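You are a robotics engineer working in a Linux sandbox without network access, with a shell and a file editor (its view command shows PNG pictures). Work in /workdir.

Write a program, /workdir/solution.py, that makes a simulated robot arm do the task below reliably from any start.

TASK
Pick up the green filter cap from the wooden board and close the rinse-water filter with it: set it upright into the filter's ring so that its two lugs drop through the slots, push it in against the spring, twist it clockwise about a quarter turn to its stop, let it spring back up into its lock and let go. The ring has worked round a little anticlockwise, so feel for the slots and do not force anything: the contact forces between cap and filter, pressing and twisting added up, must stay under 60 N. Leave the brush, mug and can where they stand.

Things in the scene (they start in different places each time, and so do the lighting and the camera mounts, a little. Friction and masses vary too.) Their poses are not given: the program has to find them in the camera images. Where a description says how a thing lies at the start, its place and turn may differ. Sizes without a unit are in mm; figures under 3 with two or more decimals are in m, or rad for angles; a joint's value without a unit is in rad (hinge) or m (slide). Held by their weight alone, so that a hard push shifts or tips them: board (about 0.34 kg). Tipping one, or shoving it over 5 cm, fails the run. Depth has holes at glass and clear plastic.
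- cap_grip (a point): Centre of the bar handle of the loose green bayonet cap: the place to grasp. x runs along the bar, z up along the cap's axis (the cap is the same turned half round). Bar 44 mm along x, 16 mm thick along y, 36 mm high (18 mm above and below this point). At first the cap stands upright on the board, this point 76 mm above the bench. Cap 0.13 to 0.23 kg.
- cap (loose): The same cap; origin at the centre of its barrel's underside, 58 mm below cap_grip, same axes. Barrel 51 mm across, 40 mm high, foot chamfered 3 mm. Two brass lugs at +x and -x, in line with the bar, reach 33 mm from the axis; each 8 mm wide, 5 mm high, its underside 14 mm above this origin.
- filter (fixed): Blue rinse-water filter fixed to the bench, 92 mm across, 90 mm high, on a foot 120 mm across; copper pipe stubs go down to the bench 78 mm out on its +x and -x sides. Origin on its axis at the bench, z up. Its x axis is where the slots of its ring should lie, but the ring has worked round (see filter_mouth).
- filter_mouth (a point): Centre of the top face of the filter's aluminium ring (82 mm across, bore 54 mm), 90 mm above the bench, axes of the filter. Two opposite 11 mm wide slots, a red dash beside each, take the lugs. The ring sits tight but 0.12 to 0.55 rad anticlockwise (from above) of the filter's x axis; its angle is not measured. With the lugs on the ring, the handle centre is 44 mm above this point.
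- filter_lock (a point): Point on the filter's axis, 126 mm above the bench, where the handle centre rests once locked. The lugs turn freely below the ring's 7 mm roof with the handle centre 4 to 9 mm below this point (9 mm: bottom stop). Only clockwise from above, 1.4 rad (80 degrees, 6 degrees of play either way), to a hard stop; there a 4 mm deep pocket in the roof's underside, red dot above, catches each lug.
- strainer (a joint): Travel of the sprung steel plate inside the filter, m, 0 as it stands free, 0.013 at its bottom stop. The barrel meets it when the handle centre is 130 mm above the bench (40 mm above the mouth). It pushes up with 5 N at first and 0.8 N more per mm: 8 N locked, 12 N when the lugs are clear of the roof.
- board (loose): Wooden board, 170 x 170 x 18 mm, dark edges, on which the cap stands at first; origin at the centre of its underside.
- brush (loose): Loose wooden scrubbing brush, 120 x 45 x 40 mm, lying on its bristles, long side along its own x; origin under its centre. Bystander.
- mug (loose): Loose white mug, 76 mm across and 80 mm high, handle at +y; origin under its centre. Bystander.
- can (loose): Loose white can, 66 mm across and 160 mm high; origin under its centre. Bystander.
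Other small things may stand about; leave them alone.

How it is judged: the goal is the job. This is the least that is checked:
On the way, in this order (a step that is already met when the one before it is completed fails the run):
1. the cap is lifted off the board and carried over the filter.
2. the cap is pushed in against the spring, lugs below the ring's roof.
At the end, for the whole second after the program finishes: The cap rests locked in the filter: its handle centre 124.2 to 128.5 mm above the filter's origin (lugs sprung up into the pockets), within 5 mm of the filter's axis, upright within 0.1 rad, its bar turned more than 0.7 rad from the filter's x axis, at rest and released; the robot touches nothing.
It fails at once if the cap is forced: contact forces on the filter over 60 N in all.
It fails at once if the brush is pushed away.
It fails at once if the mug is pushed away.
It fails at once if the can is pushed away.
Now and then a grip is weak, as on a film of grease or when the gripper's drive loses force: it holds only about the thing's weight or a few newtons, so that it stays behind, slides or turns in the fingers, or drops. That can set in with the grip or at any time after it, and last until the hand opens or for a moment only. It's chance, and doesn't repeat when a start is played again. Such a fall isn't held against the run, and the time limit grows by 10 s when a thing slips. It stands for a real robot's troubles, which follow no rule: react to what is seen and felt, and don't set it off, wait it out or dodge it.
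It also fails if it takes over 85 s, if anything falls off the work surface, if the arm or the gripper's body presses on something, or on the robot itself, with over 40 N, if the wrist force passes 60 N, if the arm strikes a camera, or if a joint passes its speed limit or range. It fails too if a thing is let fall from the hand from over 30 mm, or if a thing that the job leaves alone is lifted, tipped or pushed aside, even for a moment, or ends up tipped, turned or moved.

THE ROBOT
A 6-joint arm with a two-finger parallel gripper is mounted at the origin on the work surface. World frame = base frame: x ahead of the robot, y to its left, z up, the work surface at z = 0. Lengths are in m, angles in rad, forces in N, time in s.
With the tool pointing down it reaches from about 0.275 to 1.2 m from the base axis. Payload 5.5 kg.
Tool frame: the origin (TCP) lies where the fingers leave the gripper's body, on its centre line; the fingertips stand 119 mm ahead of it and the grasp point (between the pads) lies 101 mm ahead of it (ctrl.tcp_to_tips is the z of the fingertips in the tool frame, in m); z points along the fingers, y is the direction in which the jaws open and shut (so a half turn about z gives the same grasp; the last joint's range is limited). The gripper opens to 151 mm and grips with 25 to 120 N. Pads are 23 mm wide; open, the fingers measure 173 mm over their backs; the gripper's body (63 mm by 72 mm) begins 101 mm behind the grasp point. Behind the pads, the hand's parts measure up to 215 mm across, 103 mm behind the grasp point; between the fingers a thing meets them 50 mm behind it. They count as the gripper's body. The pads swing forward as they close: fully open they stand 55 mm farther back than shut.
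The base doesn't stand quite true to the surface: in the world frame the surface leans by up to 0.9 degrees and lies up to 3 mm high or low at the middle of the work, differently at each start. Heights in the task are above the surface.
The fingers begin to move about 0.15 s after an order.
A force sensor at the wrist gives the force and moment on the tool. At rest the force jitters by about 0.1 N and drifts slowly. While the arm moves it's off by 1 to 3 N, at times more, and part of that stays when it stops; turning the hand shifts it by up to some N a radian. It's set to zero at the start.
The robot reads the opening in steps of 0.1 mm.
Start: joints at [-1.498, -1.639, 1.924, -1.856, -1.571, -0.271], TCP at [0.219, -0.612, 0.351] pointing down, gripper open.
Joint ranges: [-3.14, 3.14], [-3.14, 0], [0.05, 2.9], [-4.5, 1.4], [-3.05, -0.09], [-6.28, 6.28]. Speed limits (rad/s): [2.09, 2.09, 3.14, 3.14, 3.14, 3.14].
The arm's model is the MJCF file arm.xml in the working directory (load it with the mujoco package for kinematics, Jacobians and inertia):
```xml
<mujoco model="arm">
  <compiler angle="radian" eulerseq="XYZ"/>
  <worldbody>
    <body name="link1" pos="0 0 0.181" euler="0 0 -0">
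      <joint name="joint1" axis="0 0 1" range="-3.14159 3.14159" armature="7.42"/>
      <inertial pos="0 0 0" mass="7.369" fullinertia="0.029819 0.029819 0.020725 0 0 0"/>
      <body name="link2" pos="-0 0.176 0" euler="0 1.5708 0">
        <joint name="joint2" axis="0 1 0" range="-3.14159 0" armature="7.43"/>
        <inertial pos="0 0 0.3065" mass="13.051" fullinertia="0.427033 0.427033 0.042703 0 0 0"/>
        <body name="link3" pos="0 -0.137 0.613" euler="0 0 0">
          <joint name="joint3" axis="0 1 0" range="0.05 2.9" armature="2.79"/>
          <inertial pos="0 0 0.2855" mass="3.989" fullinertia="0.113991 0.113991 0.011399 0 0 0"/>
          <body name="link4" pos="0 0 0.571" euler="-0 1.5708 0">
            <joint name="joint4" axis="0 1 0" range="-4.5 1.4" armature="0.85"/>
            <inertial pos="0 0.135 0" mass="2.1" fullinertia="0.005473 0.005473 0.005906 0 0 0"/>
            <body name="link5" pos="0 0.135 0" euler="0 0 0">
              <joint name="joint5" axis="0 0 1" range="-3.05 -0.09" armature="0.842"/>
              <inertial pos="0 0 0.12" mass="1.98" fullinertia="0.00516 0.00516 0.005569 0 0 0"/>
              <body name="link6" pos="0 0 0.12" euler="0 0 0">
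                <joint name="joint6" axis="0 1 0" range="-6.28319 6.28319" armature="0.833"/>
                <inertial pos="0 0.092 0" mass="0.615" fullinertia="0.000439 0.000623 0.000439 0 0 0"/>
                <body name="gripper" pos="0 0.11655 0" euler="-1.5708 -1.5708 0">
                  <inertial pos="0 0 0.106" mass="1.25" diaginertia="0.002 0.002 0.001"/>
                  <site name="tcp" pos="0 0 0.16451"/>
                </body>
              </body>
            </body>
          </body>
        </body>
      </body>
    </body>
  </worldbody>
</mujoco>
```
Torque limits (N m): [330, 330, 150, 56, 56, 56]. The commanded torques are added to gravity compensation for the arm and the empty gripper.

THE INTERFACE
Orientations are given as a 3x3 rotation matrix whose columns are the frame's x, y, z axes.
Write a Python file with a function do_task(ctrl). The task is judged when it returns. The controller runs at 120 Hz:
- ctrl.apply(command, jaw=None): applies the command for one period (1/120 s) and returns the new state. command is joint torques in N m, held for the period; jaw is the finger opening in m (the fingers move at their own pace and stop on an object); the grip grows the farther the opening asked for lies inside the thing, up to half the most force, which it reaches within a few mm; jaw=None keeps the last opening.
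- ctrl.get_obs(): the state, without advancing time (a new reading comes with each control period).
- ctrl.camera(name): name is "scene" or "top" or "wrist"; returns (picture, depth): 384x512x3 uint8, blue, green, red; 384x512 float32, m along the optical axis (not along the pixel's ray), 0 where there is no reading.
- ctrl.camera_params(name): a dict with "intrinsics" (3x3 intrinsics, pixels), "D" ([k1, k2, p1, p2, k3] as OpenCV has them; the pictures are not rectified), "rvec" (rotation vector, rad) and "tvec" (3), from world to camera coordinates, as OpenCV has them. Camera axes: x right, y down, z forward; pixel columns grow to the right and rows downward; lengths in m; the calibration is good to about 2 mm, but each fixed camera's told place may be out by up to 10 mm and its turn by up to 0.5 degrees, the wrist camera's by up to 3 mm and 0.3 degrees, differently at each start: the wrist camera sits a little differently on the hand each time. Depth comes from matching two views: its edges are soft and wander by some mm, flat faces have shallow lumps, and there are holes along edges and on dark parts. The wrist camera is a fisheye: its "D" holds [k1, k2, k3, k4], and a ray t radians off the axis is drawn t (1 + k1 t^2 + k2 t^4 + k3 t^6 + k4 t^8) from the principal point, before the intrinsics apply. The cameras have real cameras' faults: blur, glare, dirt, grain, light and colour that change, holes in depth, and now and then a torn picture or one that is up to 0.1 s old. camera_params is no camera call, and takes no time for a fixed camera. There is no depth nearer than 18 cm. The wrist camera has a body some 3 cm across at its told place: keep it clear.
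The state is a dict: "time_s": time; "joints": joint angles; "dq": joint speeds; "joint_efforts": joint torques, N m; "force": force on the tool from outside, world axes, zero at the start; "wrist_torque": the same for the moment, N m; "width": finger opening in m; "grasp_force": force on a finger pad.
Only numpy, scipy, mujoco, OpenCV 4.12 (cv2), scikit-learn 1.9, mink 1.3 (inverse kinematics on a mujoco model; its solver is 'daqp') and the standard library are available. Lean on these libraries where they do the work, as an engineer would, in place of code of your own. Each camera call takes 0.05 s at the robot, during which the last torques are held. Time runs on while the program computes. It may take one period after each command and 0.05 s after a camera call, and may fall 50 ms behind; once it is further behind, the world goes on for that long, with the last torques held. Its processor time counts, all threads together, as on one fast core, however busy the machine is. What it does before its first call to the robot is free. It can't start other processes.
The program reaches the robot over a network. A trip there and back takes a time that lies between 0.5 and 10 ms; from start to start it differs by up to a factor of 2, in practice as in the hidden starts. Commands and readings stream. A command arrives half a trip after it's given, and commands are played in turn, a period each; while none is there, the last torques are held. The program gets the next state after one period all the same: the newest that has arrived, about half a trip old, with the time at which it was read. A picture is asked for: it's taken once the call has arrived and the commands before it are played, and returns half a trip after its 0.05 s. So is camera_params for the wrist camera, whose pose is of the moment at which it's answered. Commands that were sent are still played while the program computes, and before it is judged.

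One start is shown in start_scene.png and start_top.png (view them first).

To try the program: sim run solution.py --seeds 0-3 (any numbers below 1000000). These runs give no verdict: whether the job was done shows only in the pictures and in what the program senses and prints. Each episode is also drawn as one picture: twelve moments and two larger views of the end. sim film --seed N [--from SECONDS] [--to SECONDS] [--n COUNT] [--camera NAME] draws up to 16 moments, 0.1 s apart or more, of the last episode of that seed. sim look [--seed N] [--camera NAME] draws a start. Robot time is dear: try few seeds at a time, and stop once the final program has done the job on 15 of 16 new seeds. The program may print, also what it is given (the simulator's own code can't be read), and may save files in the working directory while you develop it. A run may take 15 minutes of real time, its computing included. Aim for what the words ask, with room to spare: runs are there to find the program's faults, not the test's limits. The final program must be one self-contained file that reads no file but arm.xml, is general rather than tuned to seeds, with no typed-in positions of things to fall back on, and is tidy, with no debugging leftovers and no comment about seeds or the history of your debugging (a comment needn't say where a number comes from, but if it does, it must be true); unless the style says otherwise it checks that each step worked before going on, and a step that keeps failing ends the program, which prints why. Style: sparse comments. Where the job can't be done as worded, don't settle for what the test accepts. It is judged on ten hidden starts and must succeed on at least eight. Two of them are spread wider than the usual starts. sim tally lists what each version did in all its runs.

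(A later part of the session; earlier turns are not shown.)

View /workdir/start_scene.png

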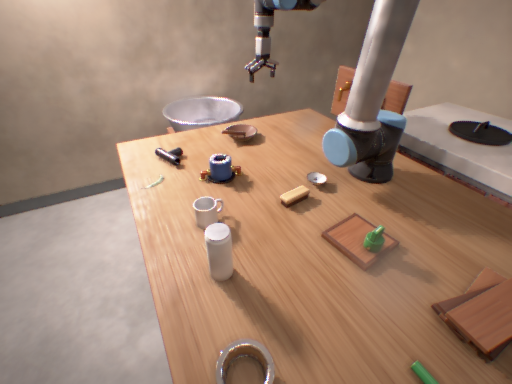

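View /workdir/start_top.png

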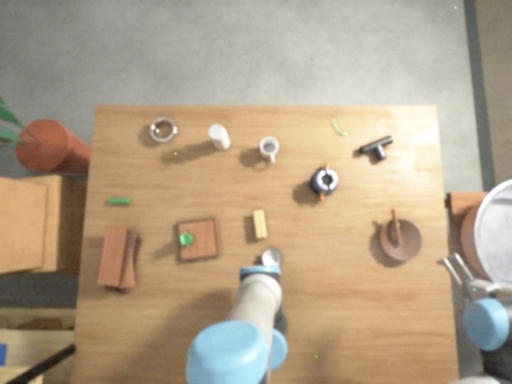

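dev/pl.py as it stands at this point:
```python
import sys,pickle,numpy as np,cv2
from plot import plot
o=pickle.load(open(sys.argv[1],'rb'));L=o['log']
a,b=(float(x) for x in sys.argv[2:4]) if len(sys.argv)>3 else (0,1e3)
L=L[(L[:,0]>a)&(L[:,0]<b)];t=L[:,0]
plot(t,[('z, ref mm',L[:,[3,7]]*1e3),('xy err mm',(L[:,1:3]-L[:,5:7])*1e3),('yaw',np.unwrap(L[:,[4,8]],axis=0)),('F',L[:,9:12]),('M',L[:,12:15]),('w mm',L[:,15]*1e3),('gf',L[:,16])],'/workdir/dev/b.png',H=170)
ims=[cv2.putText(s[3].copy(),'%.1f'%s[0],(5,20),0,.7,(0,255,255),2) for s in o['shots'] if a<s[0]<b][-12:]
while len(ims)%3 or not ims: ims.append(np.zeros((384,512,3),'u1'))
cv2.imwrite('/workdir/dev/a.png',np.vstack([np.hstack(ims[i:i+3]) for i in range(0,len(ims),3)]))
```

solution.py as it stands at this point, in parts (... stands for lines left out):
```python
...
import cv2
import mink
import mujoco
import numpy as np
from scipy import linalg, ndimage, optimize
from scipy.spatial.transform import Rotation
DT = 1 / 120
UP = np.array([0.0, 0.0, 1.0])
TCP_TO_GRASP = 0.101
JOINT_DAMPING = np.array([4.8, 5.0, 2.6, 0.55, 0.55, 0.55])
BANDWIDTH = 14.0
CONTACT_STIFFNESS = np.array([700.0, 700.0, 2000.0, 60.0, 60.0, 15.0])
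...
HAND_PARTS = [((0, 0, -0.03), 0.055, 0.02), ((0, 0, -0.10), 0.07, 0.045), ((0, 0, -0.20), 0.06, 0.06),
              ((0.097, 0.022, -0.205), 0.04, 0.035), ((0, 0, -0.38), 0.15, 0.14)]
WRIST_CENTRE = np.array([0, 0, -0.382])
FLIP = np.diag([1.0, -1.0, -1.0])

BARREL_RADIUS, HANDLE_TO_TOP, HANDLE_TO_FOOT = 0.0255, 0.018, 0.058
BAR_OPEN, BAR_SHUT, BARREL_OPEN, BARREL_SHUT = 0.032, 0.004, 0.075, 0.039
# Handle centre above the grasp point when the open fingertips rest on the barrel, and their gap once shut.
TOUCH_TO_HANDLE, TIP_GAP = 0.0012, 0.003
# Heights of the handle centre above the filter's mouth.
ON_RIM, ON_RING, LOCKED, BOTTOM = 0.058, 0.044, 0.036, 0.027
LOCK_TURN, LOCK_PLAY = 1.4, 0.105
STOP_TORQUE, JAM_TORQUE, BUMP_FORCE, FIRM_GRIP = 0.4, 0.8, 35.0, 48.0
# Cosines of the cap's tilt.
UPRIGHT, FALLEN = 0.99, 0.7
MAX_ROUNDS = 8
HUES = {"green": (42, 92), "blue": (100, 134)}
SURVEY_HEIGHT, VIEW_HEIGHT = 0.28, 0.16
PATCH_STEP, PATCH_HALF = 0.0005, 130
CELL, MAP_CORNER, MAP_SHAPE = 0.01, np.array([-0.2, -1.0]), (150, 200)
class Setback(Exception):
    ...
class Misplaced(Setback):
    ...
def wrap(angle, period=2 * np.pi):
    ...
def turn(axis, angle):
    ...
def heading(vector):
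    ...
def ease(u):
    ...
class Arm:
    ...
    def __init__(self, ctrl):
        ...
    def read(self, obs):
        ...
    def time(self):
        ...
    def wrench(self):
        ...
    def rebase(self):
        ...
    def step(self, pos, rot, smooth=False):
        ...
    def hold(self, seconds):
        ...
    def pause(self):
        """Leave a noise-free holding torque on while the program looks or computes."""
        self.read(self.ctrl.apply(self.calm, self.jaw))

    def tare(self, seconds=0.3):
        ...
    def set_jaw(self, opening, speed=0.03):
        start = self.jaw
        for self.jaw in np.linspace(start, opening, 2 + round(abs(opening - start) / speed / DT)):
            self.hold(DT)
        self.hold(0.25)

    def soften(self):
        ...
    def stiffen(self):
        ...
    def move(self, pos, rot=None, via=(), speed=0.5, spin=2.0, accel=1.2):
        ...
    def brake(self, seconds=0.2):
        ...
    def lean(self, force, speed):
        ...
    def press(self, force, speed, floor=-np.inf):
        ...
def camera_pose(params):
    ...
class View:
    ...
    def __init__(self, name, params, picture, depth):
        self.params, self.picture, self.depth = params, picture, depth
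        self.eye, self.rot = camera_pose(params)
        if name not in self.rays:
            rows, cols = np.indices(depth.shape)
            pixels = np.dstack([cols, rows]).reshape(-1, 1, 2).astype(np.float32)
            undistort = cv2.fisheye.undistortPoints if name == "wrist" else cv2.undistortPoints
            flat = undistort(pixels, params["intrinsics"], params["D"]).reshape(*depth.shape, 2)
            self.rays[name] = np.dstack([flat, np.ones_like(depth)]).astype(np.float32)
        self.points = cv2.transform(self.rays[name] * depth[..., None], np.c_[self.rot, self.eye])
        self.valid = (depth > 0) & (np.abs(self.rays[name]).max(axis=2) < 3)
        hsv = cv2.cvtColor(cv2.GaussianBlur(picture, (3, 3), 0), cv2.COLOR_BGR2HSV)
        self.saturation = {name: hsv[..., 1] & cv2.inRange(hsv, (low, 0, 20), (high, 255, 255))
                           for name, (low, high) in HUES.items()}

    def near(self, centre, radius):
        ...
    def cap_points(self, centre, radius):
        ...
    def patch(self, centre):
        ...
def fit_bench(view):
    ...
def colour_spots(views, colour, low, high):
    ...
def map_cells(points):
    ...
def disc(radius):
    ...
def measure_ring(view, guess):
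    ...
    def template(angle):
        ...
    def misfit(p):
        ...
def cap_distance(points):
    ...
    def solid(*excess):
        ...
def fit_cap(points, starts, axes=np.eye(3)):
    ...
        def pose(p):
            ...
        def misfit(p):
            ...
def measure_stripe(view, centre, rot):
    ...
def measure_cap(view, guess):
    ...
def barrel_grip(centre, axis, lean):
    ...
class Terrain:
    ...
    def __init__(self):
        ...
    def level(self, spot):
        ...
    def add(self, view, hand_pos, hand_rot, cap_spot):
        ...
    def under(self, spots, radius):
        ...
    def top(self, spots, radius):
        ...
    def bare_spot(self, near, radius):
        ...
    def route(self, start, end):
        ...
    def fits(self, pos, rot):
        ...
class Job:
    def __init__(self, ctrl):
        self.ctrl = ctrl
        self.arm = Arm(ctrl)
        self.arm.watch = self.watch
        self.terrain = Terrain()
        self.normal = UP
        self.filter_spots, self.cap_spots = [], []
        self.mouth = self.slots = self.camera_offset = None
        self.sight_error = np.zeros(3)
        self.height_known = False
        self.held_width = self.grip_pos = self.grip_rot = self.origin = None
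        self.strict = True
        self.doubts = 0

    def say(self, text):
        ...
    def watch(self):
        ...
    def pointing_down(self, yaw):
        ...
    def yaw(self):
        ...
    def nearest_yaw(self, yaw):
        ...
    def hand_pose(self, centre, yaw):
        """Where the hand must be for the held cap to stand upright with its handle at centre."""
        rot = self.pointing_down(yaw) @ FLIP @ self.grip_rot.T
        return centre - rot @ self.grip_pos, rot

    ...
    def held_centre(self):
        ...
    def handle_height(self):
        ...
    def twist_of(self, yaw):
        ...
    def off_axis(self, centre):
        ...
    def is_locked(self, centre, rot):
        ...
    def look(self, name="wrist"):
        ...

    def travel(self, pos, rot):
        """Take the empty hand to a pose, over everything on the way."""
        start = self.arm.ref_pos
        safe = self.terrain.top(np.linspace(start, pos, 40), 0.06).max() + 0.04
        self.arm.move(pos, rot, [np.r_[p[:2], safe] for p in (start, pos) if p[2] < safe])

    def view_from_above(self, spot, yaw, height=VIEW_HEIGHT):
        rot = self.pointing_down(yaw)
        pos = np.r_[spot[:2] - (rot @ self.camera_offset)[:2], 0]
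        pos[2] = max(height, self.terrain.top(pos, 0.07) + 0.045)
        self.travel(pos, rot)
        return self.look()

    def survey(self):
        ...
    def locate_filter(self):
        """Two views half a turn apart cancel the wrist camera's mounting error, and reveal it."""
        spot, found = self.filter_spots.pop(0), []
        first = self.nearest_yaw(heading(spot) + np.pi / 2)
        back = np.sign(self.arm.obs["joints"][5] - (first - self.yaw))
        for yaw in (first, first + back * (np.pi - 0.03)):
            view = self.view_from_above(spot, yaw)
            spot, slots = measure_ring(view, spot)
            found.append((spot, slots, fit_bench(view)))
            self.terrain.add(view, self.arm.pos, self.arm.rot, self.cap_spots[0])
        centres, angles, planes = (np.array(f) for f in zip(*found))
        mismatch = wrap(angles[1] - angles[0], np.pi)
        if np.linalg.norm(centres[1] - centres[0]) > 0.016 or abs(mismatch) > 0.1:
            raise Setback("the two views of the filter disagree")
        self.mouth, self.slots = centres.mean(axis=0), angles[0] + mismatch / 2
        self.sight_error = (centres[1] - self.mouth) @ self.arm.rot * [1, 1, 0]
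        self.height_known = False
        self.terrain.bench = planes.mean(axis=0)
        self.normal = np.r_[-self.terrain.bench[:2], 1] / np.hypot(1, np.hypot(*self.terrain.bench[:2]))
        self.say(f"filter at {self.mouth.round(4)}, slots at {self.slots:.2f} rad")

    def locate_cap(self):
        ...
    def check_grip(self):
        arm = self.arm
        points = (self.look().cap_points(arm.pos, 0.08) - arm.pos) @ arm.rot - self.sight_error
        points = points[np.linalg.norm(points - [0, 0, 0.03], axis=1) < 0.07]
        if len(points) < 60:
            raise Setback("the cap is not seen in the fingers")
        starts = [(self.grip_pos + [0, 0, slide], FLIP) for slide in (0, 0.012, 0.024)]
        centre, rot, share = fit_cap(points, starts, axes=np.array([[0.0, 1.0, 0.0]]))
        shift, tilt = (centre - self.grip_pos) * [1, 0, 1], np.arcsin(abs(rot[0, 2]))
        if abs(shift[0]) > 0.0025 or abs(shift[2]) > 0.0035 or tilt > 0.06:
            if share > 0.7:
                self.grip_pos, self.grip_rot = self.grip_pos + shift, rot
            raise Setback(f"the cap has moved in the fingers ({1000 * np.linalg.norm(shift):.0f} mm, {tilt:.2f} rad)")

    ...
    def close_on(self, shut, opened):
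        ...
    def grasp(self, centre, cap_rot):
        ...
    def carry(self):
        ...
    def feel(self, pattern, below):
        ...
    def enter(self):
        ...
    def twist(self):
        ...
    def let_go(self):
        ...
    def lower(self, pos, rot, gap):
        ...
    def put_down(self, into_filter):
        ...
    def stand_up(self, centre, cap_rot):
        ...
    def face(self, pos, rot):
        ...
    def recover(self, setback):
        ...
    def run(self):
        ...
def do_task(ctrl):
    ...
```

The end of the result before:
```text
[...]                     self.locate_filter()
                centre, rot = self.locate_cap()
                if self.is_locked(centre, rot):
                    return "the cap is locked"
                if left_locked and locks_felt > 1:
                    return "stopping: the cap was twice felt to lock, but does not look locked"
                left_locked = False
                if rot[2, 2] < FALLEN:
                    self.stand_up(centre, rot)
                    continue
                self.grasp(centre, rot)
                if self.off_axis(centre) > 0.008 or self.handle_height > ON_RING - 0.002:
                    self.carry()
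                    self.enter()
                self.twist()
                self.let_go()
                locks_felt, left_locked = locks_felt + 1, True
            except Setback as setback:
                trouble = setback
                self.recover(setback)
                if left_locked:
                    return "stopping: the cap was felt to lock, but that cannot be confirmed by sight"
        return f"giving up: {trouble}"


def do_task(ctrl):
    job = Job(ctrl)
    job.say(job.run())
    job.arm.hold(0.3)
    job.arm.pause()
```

```bash
cd /workdir; python - <<'E'
s=open('solution.py').read()
def rep(a,b):
    global s
    assert a in s,a
    s=s.replace(a,b)
rep('''        rot = self.pointing_down(yaw)
        pos = np.r_[spot[:2] - (rot @ self.camera_offset)[:2], 0]
''','''        for turned in (yaw, self.nearest_yaw(heading(spot) + np.pi / 2)):
            rot = self.pointing_down(turned)
            pos = np.r_[spot[:2] - (rot @ self.camera_offset)[:2], 0]
            if np.linalg.norm(pos) > min(0.35, np.linalg.norm(spot[:2]) - 0.03):
                break
''')
rep('''    def view_from_above(self, spot, yaw, height=VIEW_HEIGHT):
''','''    def view_from_above(self, spot, yaw, height=VIEW_HEIGHT):
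        """Look straight down on a spot, side-on if the given turn would bring the hand near the base."""
''')
rep("when the open fingertips rest on the barrel, and their gap once shut.","when the open fingertips rest on the barrel; their lift before shutting.")
rep("a noise-free holding","a smoothed holding")
rep('''        start = self.jaw
        for self.jaw in np.linspace(start, opening, 2 + round(abs(opening - start) / speed / DT)):
''','''        for jaw in np.linspace(self.jaw, opening, 2 + round(abs(opening - self.jaw) / speed / DT)):
            self.jaw = jaw
''')
rep('''{name: hsv[..., 1] & cv2.inRange(hsv, (low, 0, 20), (high, 255, 255))
                           for name, (low''','''{colour: hsv[..., 1] & cv2.inRange(hsv, (low, 0, 20), (high, 255, 255))
                           for colour, (low''')
open('solution.py','w').write(s)
E
python - <<'E'
import sys,pickle,glob;sys.path.insert(0,'/workdir')
from solution import *
np.set_printoptions(precision=1,suppress=True)
for f in sorted(glob.glob('/workdir/dev/rec/2228*.pkl')+glob.glob('/workdir/dev/rec/2222*.pkl')):
    o=pickle.load(open(f,'rb'));out=[]
    for s in o['shots'][-3:-1]:
        P=(View(*s[1:5]).cap_points(s[5],.08)-s[5])@s[6]-o['state']['sight_error'];g=np.array([0,0,.0018])
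        c,R,sh=fit_cap(P,[(g+[0,0,d],FLIP) for d in (0,.012,.024)],np.array([[0,1.,0]]));out+=[len(P),(c-g)*1e3,round(R[0,2],3),round(sh,2)]
    print(*out)
E
```

```text
260 [-0.8  0.8  0. ] 0.002 0.93 363 [-0.3  1.4 -0.1] 0.023 0.95
312 [ 0.1 -0.1  1.1] 0.005 1.0 298 [-0.1  0.   1.1] -0.002 1.0
291 [1.5 1.4 0.2] 0.014 0.96 308 [1.6 1.1 0.3] 0.004 0.98
335 [0.2 0.8 0.5] 0.012 0.99 274 [0.3 1.3 0.7] -0.002 0.98
314 [-0.6  0.9 -0.1] 0.004 0.98 290 [-0.6  1.8 -0.3] 0.012 0.94
265 [0.2 0.7 0. ] 0.008 0.96 264 [ 0.6  0.2 -0.2] 0.013 0.98
322 [-0.5  0.7 -0.2] 0.015 0.98 266 [-0.5  0.8 -0.1] 0.012 0.97
370 [-0.1 -0.2  1.4] -0.005 0.99 327 [-0.2  0.8  1.4] -0.004 0.98
314 [1.2 1.  0.4] -0.004 0.95 381 [1.  1.1 0.3] 0.015 0.96
361 [-0.4  0.2  0.3] 0.001 0.99 293 [-0.3  0.8  0.2] 0.004 0.96
384 [ 0.7 -0.5  0.6] -0.009 0.98 236 [ 0.8 -0.8  0.5] -0.001 1.0
321 [-0.1  0.5  0.5] 0.004 0.98 251 [-0.4  0.6  0.5] 0.008 0.98
```

```bash
cd /workdir; sed -i 's/abs(shift\[0\]) > 0.0025 or abs(shift\[2\]) > 0.0035 or tilt > 0.06/np.abs(shift).max() > 0.0035 or tilt > 0.06/' solution.py; sim run solution.py --seeds 100-107
```

```text
seed 100: ran (34.51 s)
  peaks (forces smoothed over 0.04 s; joint_speed as a share of its limit): {'wrist_N': 17.74, 'joint_speed': 0.66}
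  printed:
      9.0 s  filter at [0.6085 0.0853 0.0899], slots at 3.05 rad
     10.9 s  cap at [ 0.6178 -0.3291  0.0768], tilted 0.00 rad
     30.0 s  stop felt at 1.50 rad, the cap rose 9.1 mm
     32.7 s  cap at [0.6088 0.0847 0.1242], tilted 0.00 rad
     32.7 s  the cap is locked
seed 101: ran (35.48 s)
  peaks (forces smoothed over 0.04 s; joint_speed as a share of its limit): {'wrist_N': 17.93, 'joint_speed': 0.63}
  printed:
      9.4 s  filter at [ 0.6136 -0.0968  0.0882], slots at 0.23 rad
     11.6 s  cap at [0.6424 0.1506 0.0731], tilted 0.00 rad
     31.0 s  stop felt at 1.51 rad, the cap rose 9.1 mm
     33.7 s  cap at [ 0.6128 -0.0971  0.1247], tilted 0.00 rad
     33.7 s  the cap is locked
seed 102: ran (33.92 s, 0.05 s of it while the program computed)
  peaks (forces smoothed over 0.04 s; joint_speed as a share of its limit): {'wrist_N': 18.17, 'joint_speed': 0.66}
  printed:
      9.2 s  filter at [0.604  0.1509 0.0859], slots at 0.16 rad
     10.9 s  cap at [ 0.5167 -0.1552  0.0695], tilted 0.00 rad
     29.4 s  stop felt at 1.52 rad, the cap rose 9.1 mm
     32.1 s  cap at [0.604  0.1499 0.1246], tilted 0.00 rad
     32.1 s  the cap is locked
seed 103: ran (36.11 s, 0.05 s of it while the program computed)
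  peaks (forces smoothed over 0.04 s; joint_speed as a share of its limit): {'wrist_N': 18.27, 'joint_speed': 0.65}
  printed:
      9.2 s  filter at [ 0.5137 -0.233   0.0869], slots at 0.89 rad
     11.4 s  cap at [0.4015 0.2252 0.073 ], tilted 0.00 rad
     31.6 s  stop felt at 1.51 rad, the cap rose 9.1 mm
     34.3 s  cap at [ 0.5139 -0.2334  0.1221], tilted 0.00 rad
     34.3 s  the cap is locked
seed 104: ran (33.67 s)
  peaks (forces smoothed over 0.04 s; joint_speed as a share of its limit): {'wrist_N': 18.27, 'joint_speed': 0.66}
  printed:
      9.4 s  filter at [0.5422 0.1587 0.0903], slots at 0.10 rad
     10.8 s  cap at [ 0.5926 -0.0539  0.0744], tilted 0.00 rad
     29.2 s  stop felt at 1.51 rad, the cap rose 9.1 mm
     31.9 s  cap at [0.5428 0.1579 0.1261], tilted 0.00 rad
     31.9 s  the cap is locked
seed 105: ran (38.25 s)
  peaks (forces smoothed over 0.04 s; joint_speed as a share of its limit): {'wrist_N': 18.45, 'joint_speed': 0.68}
  printed:
      9.3 s  filter at [0.5491 0.263  0.092 ], slots at 0.25 rad
     11.3 s  cap at [ 0.5119 -0.1571  0.0793], tilted 0.00 rad
     15.8 s  weak grip (5 N), gripping again
     33.7 s  stop felt at 1.51 rad, the cap rose 9.1 mm
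     36.5 s  cap at [0.5489 0.2624 0.1279], tilted 0.00 rad
     36.5 s  the cap is locked
seed 106: ran (35.95 s)
  peaks (forces smoothed over 0.04 s; joint_speed as a share of its limit): {'wrist_N': 18.73, 'joint_speed': 0.64}
  printed:
      9.0 s  filter at [ 0.5117 -0.2632  0.0889], slots at 0.15 rad
     11.1 s  cap at [0.4621 0.1774 0.0788], tilted 0.00 rad
     31.5 s  stop felt at 1.51 rad, the cap rose 9.1 mm
     34.2 s  cap at [ 0.5112 -0.2646  0.122 ], tilted 0.00 rad
     34.2 s  the cap is locked
seed 107: ran (35.99 s)
  peaks (forces smoothed over 0.04 s; joint_speed as a share of its limit): {'wrist_N': 18.2, 'joint_speed': 0.66}
  printed:
      8.9 s  filter at [0.4635 0.0868 0.0876], slots at 0.40 rad
     11.1 s  cap at [ 0.5671 -0.356   0.0756], tilted 0.00 rad
     31.5 s  stop felt at 1.51 rad, the cap rose 9.2 mm
     34.2 s  cap at [0.4637 0.087  0.125 ], tilted 0.00 rad
     34.2 s  the cap is locked
seed 100 drawn, picture: /workdir/pics/film_39_100.png
seed 101 drawn, picture: /workdir/pics/film_39_101.png
seed 102 drawn, picture: /workdir/pics/film_39_102.png
seed 103 drawn, picture: /workdir/pics/film_39_103.png
seed 104 drawn, picture: /workdir/pics/film_39_104.png
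seed 105 drawn, picture: /workdir/pics/film_39_105.png
seed 106 drawn, picture: /workdir/pics/film_39_106.png
seed 107 drawn, picture: /workdir/pics/film_39_107.png
8 run
```

```bash
cd /workdir; sim run solution.py --seeds 108-115; sim tally | tail -30; python - <<'E'
import cv2,glob,numpy as np
T=[]
for s in range(100,116):
    im=cv2.imread(sorted(glob.glob(f'/workdir/pics/film_*_{s}.png'))[-1]);T.append(cv2.putText(cv2.resize(im[675:,:600],(400,300),interpolation=cv2.INTER_AREA),str(s),(330,25),0,.8,(0,255,255),2))
cv2.imwrite('/workdir/dev/a.png',np.vstack([np.hstack(T[i:i+4]) for i in range(0,16,4)]))
E
```

View /workdir/dev/a.png

```text
seed 108: ran (34.47 s, 0.05 s of it while the program computed)
  peaks (forces smoothed over 0.04 s; joint_speed as a share of its limit): {'wrist_N': 18.37, 'joint_speed': 0.66}
  printed:
      9.2 s  filter at [0.4868 0.1382 0.0899], slots at 0.02 rad
     11.1 s  cap at [ 0.6143 -0.2449  0.0754], tilted 0.00 rad
     29.9 s  stop felt at 1.50 rad, the cap rose 9.2 mm
     32.7 s  cap at [0.4855 0.1372 0.1275], tilted 0.00 rad
     32.7 s  the cap is locked
seed 109: ran (37.25 s)
  peaks (forces smoothed over 0.04 s; joint_speed as a share of its limit): {'wrist_N': 18.72, 'joint_speed': 0.64}
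  printed:
      9.3 s  filter at [ 0.4847 -0.2141  0.0937], slots at 0.05 rad
     12.1 s  cap at [0.4559 0.2611 0.0734], tilted 0.00 rad
     32.7 s  stop felt at 1.51 rad, the cap rose 9.1 mm
     35.5 s  cap at [ 0.4843 -0.2129  0.1304], tilted 0.00 rad
     35.5 s  the cap is locked
seed 110: ran (34.59 s)
  peaks (forces smoothed over 0.04 s; joint_speed as a share of its limit): {'wrist_N': 18.38, 'joint_speed': 0.64}
  printed:
      9.4 s  filter at [ 0.4566 -0.1886  0.0893], slots at 0.40 rad
     10.9 s  cap at [0.4903 0.065  0.0771], tilted 0.00 rad
     30.1 s  stop felt at 1.51 rad, the cap rose 9.1 mm
     32.8 s  cap at [ 0.4556 -0.1892  0.1234], tilted 0.00 rad
     32.8 s  the cap is locked
seed 111: ran (34.21 s)
  peaks (forces smoothed over 0.04 s; joint_speed as a share of its limit): {'wrist_N': 17.86, 'joint_speed': 0.66}
  printed:
      9.2 s  filter at [0.5523 0.1008 0.0912], slots at 0.47 rad
     10.7 s  cap at [ 0.5831 -0.103   0.0788], tilted 0.00 rad
     29.7 s  stop felt at 1.52 rad, the cap rose 9.1 mm
     32.4 s  cap at [0.5525 0.1007 0.1268], tilted 0.00 rad
     32.4 s  the cap is locked
seed 112: ran (37.46 s)
  peaks (forces smoothed over 0.04 s; joint_speed as a share of its limit): {'wrist_N': 19.26, 'joint_speed': 0.7}
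  printed:
      9.1 s  filter at [0.4572 0.1042 0.0844], slots at 3.12 rad
     10.7 s  cap at [ 0.5037 -0.1825  0.0731], tilted 0.00 rad
     15.1 s  weak grip (31 N), gripping again
     33.0 s  stop felt at 1.51 rad, the cap rose 9.1 mm
     35.7 s  cap at [0.4562 0.1041 0.121 ], tilted 0.00 rad
     35.7 s  the cap is locked
seed 113: ran (37.85 s, 0.05 s of it while the program computed)
  peaks (forces smoothed over 0.04 s; joint_speed as a share of its limit): {'wrist_N': 18.64, 'joint_speed': 0.66}
  printed:
     10.0 s  filter at [0.5533 0.2009 0.091 ], slots at 0.30 rad
     11.6 s  cap at [ 0.637  -0.0903  0.0757], tilted 0.00 rad
     15.8 s  weak grip (11 N), gripping again
     33.3 s  stop felt at 1.51 rad, the cap rose 9.1 mm
     36.1 s  cap at [0.5534 0.2    0.1286], tilted 0.00 rad
     36.1 s  the cap is locked
seed 114: ran (35.48 s)
  peaks (forces smoothed over 0.04 s; joint_speed as a share of its limit): {'wrist_N': 18.18, 'joint_speed': 0.64}
  printed:
      9.3 s  filter at [ 0.5955 -0.2208  0.0889], slots at 0.40 rad
     11.5 s  cap at [0.6487 0.2631 0.0713], tilted 0.00 rad
     31.0 s  stop felt at 1.51 rad, the cap rose 9.1 mm
     33.7 s  cap at [ 0.595  -0.2206  0.1259], tilted 0.00 rad
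     33.7 s  the cap is locked
seed 115: ran (36.04 s)
  peaks (forces smoothed over 0.04 s; joint_speed as a share of its limit): {'wrist_N': 18.89, 'joint_speed': 0.64}
  printed:
      9.3 s  filter at [ 0.3886 -0.1751  0.0867], slots at 0.50 rad
     12.0 s  cap at [0.6541 0.1692 0.07  ], tilted 0.00 rad
     31.5 s  stop felt at 1.51 rad, the cap rose 9.1 mm
     34.2 s  cap at [ 0.3895 -0.1753  0.1263], tilted 0.00 rad
     34.2 s  the cap is locked
seed 108 drawn, picture: /workdir/pics/film_47_108.png
seed 109 drawn, picture: /workdir/pics/film_47_109.png
seed 110 drawn, picture: /workdir/pics/film_47_110.png
seed 111 drawn, picture: /workdir/pics/film_47_111.png
seed 112 drawn, picture: /workdir/pics/film_47_112.png
seed 113 drawn, picture: /workdir/pics/film_47_113.png
seed 114 drawn, picture: /workdir/pics/film_47_114.png
seed 115 drawn, picture: /workdir/pics/film_47_115.png
8 run
versions 1-3: 5 runs
version 4, dev/run.py: 1 runs, on seeds 1; peak wrist force 64 N, highest fall 0 mm, largest shift of a thing to be left alone 0 mm
version 5, dev/run2.py: 1 runs, on seeds 1; peak wrist force 3 N, highest fall 0 mm, largest shift of a thing to be left alone 0 mm
version 6, dev/run.py: 1 runs, on seeds 1; peak wrist force 19 N, highest fall 0 mm, largest shift of a thing to be left alone 0 mm
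version 7, dev/run.py: 6 runs, on seeds 2-7; peak wrist force 66 N, highest fall 0 mm, largest shift of a thing to be left alone 0 mm
version 8, dev/run.py: 4 runs, on seeds 8-11; peak wrist force 19 N, highest fall 0 mm, largest shift of a thing to be left alone 0 mm
version 9, dev/run.py: 1 runs, on seeds 9; peak wrist force 20 N, highest fall 0 mm, largest shift of a thing to be left alone 0 mm
version 10, dev/run.py: 1 runs, on seeds 10; peak wrist force 26 N, highest fall 0 mm, largest shift of a thing to be left alone 0 mm
version 11, dev/run.py: 1 runs, on seeds 9; peak wrist force 18 N, highest fall 1 mm, largest shift of a thing to be left alone 0 mm
version 12, dev/run.py: 8 runs, on seeds 12-19; peak wrist force 19 N, highest fall 0 mm, largest shift of a thing to be left alone 0 mm
version 13, dev/run.py: 1 runs, on seeds 13; peak wrist force 18 N, highest fall 2 mm, largest shift of a thing to be left alone 0 mm
version 14, dev/run.py: 1 runs, on seeds 15; peak wrist force 18 N, highest fall 1 mm, largest shift of a thing to be left alone 0 mm
version 15, solution.py as it stands: 16 runs, on seeds 100-115; peak wrist force 19 N, highest fall 0 mm, largest shift of a thing to be left alone 0 mm
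```

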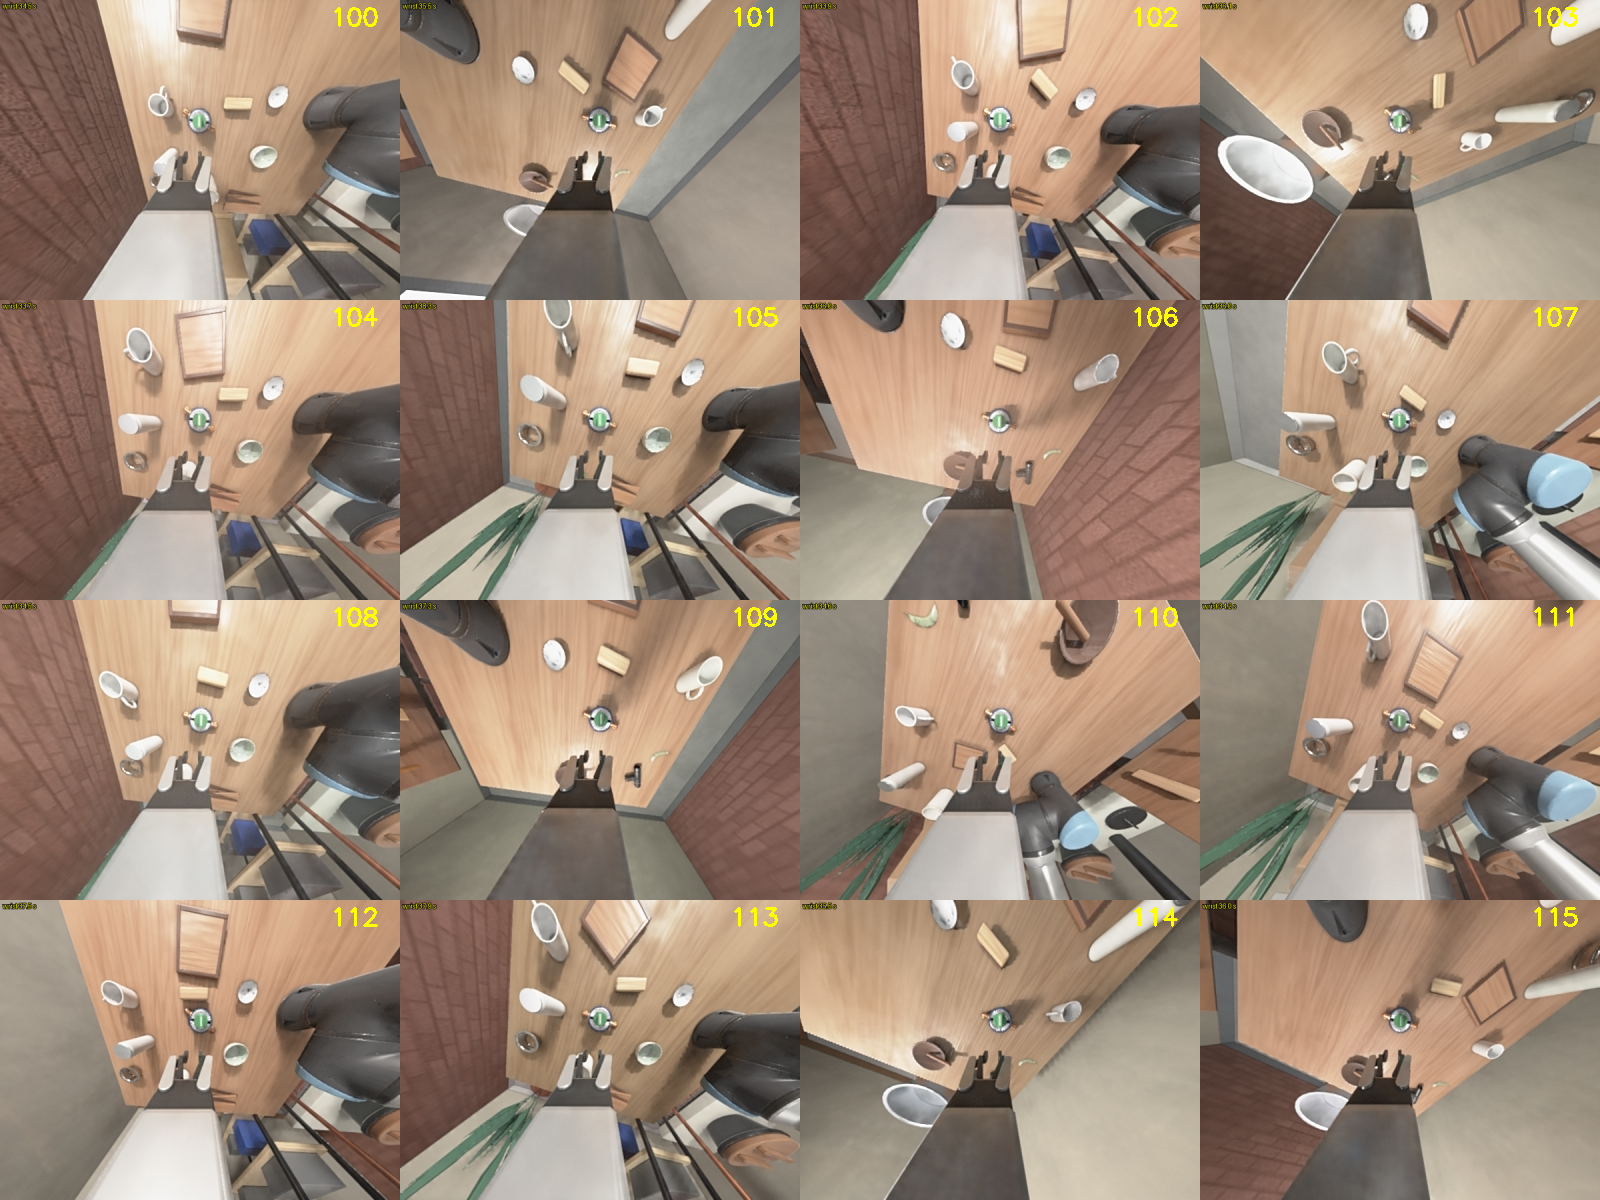

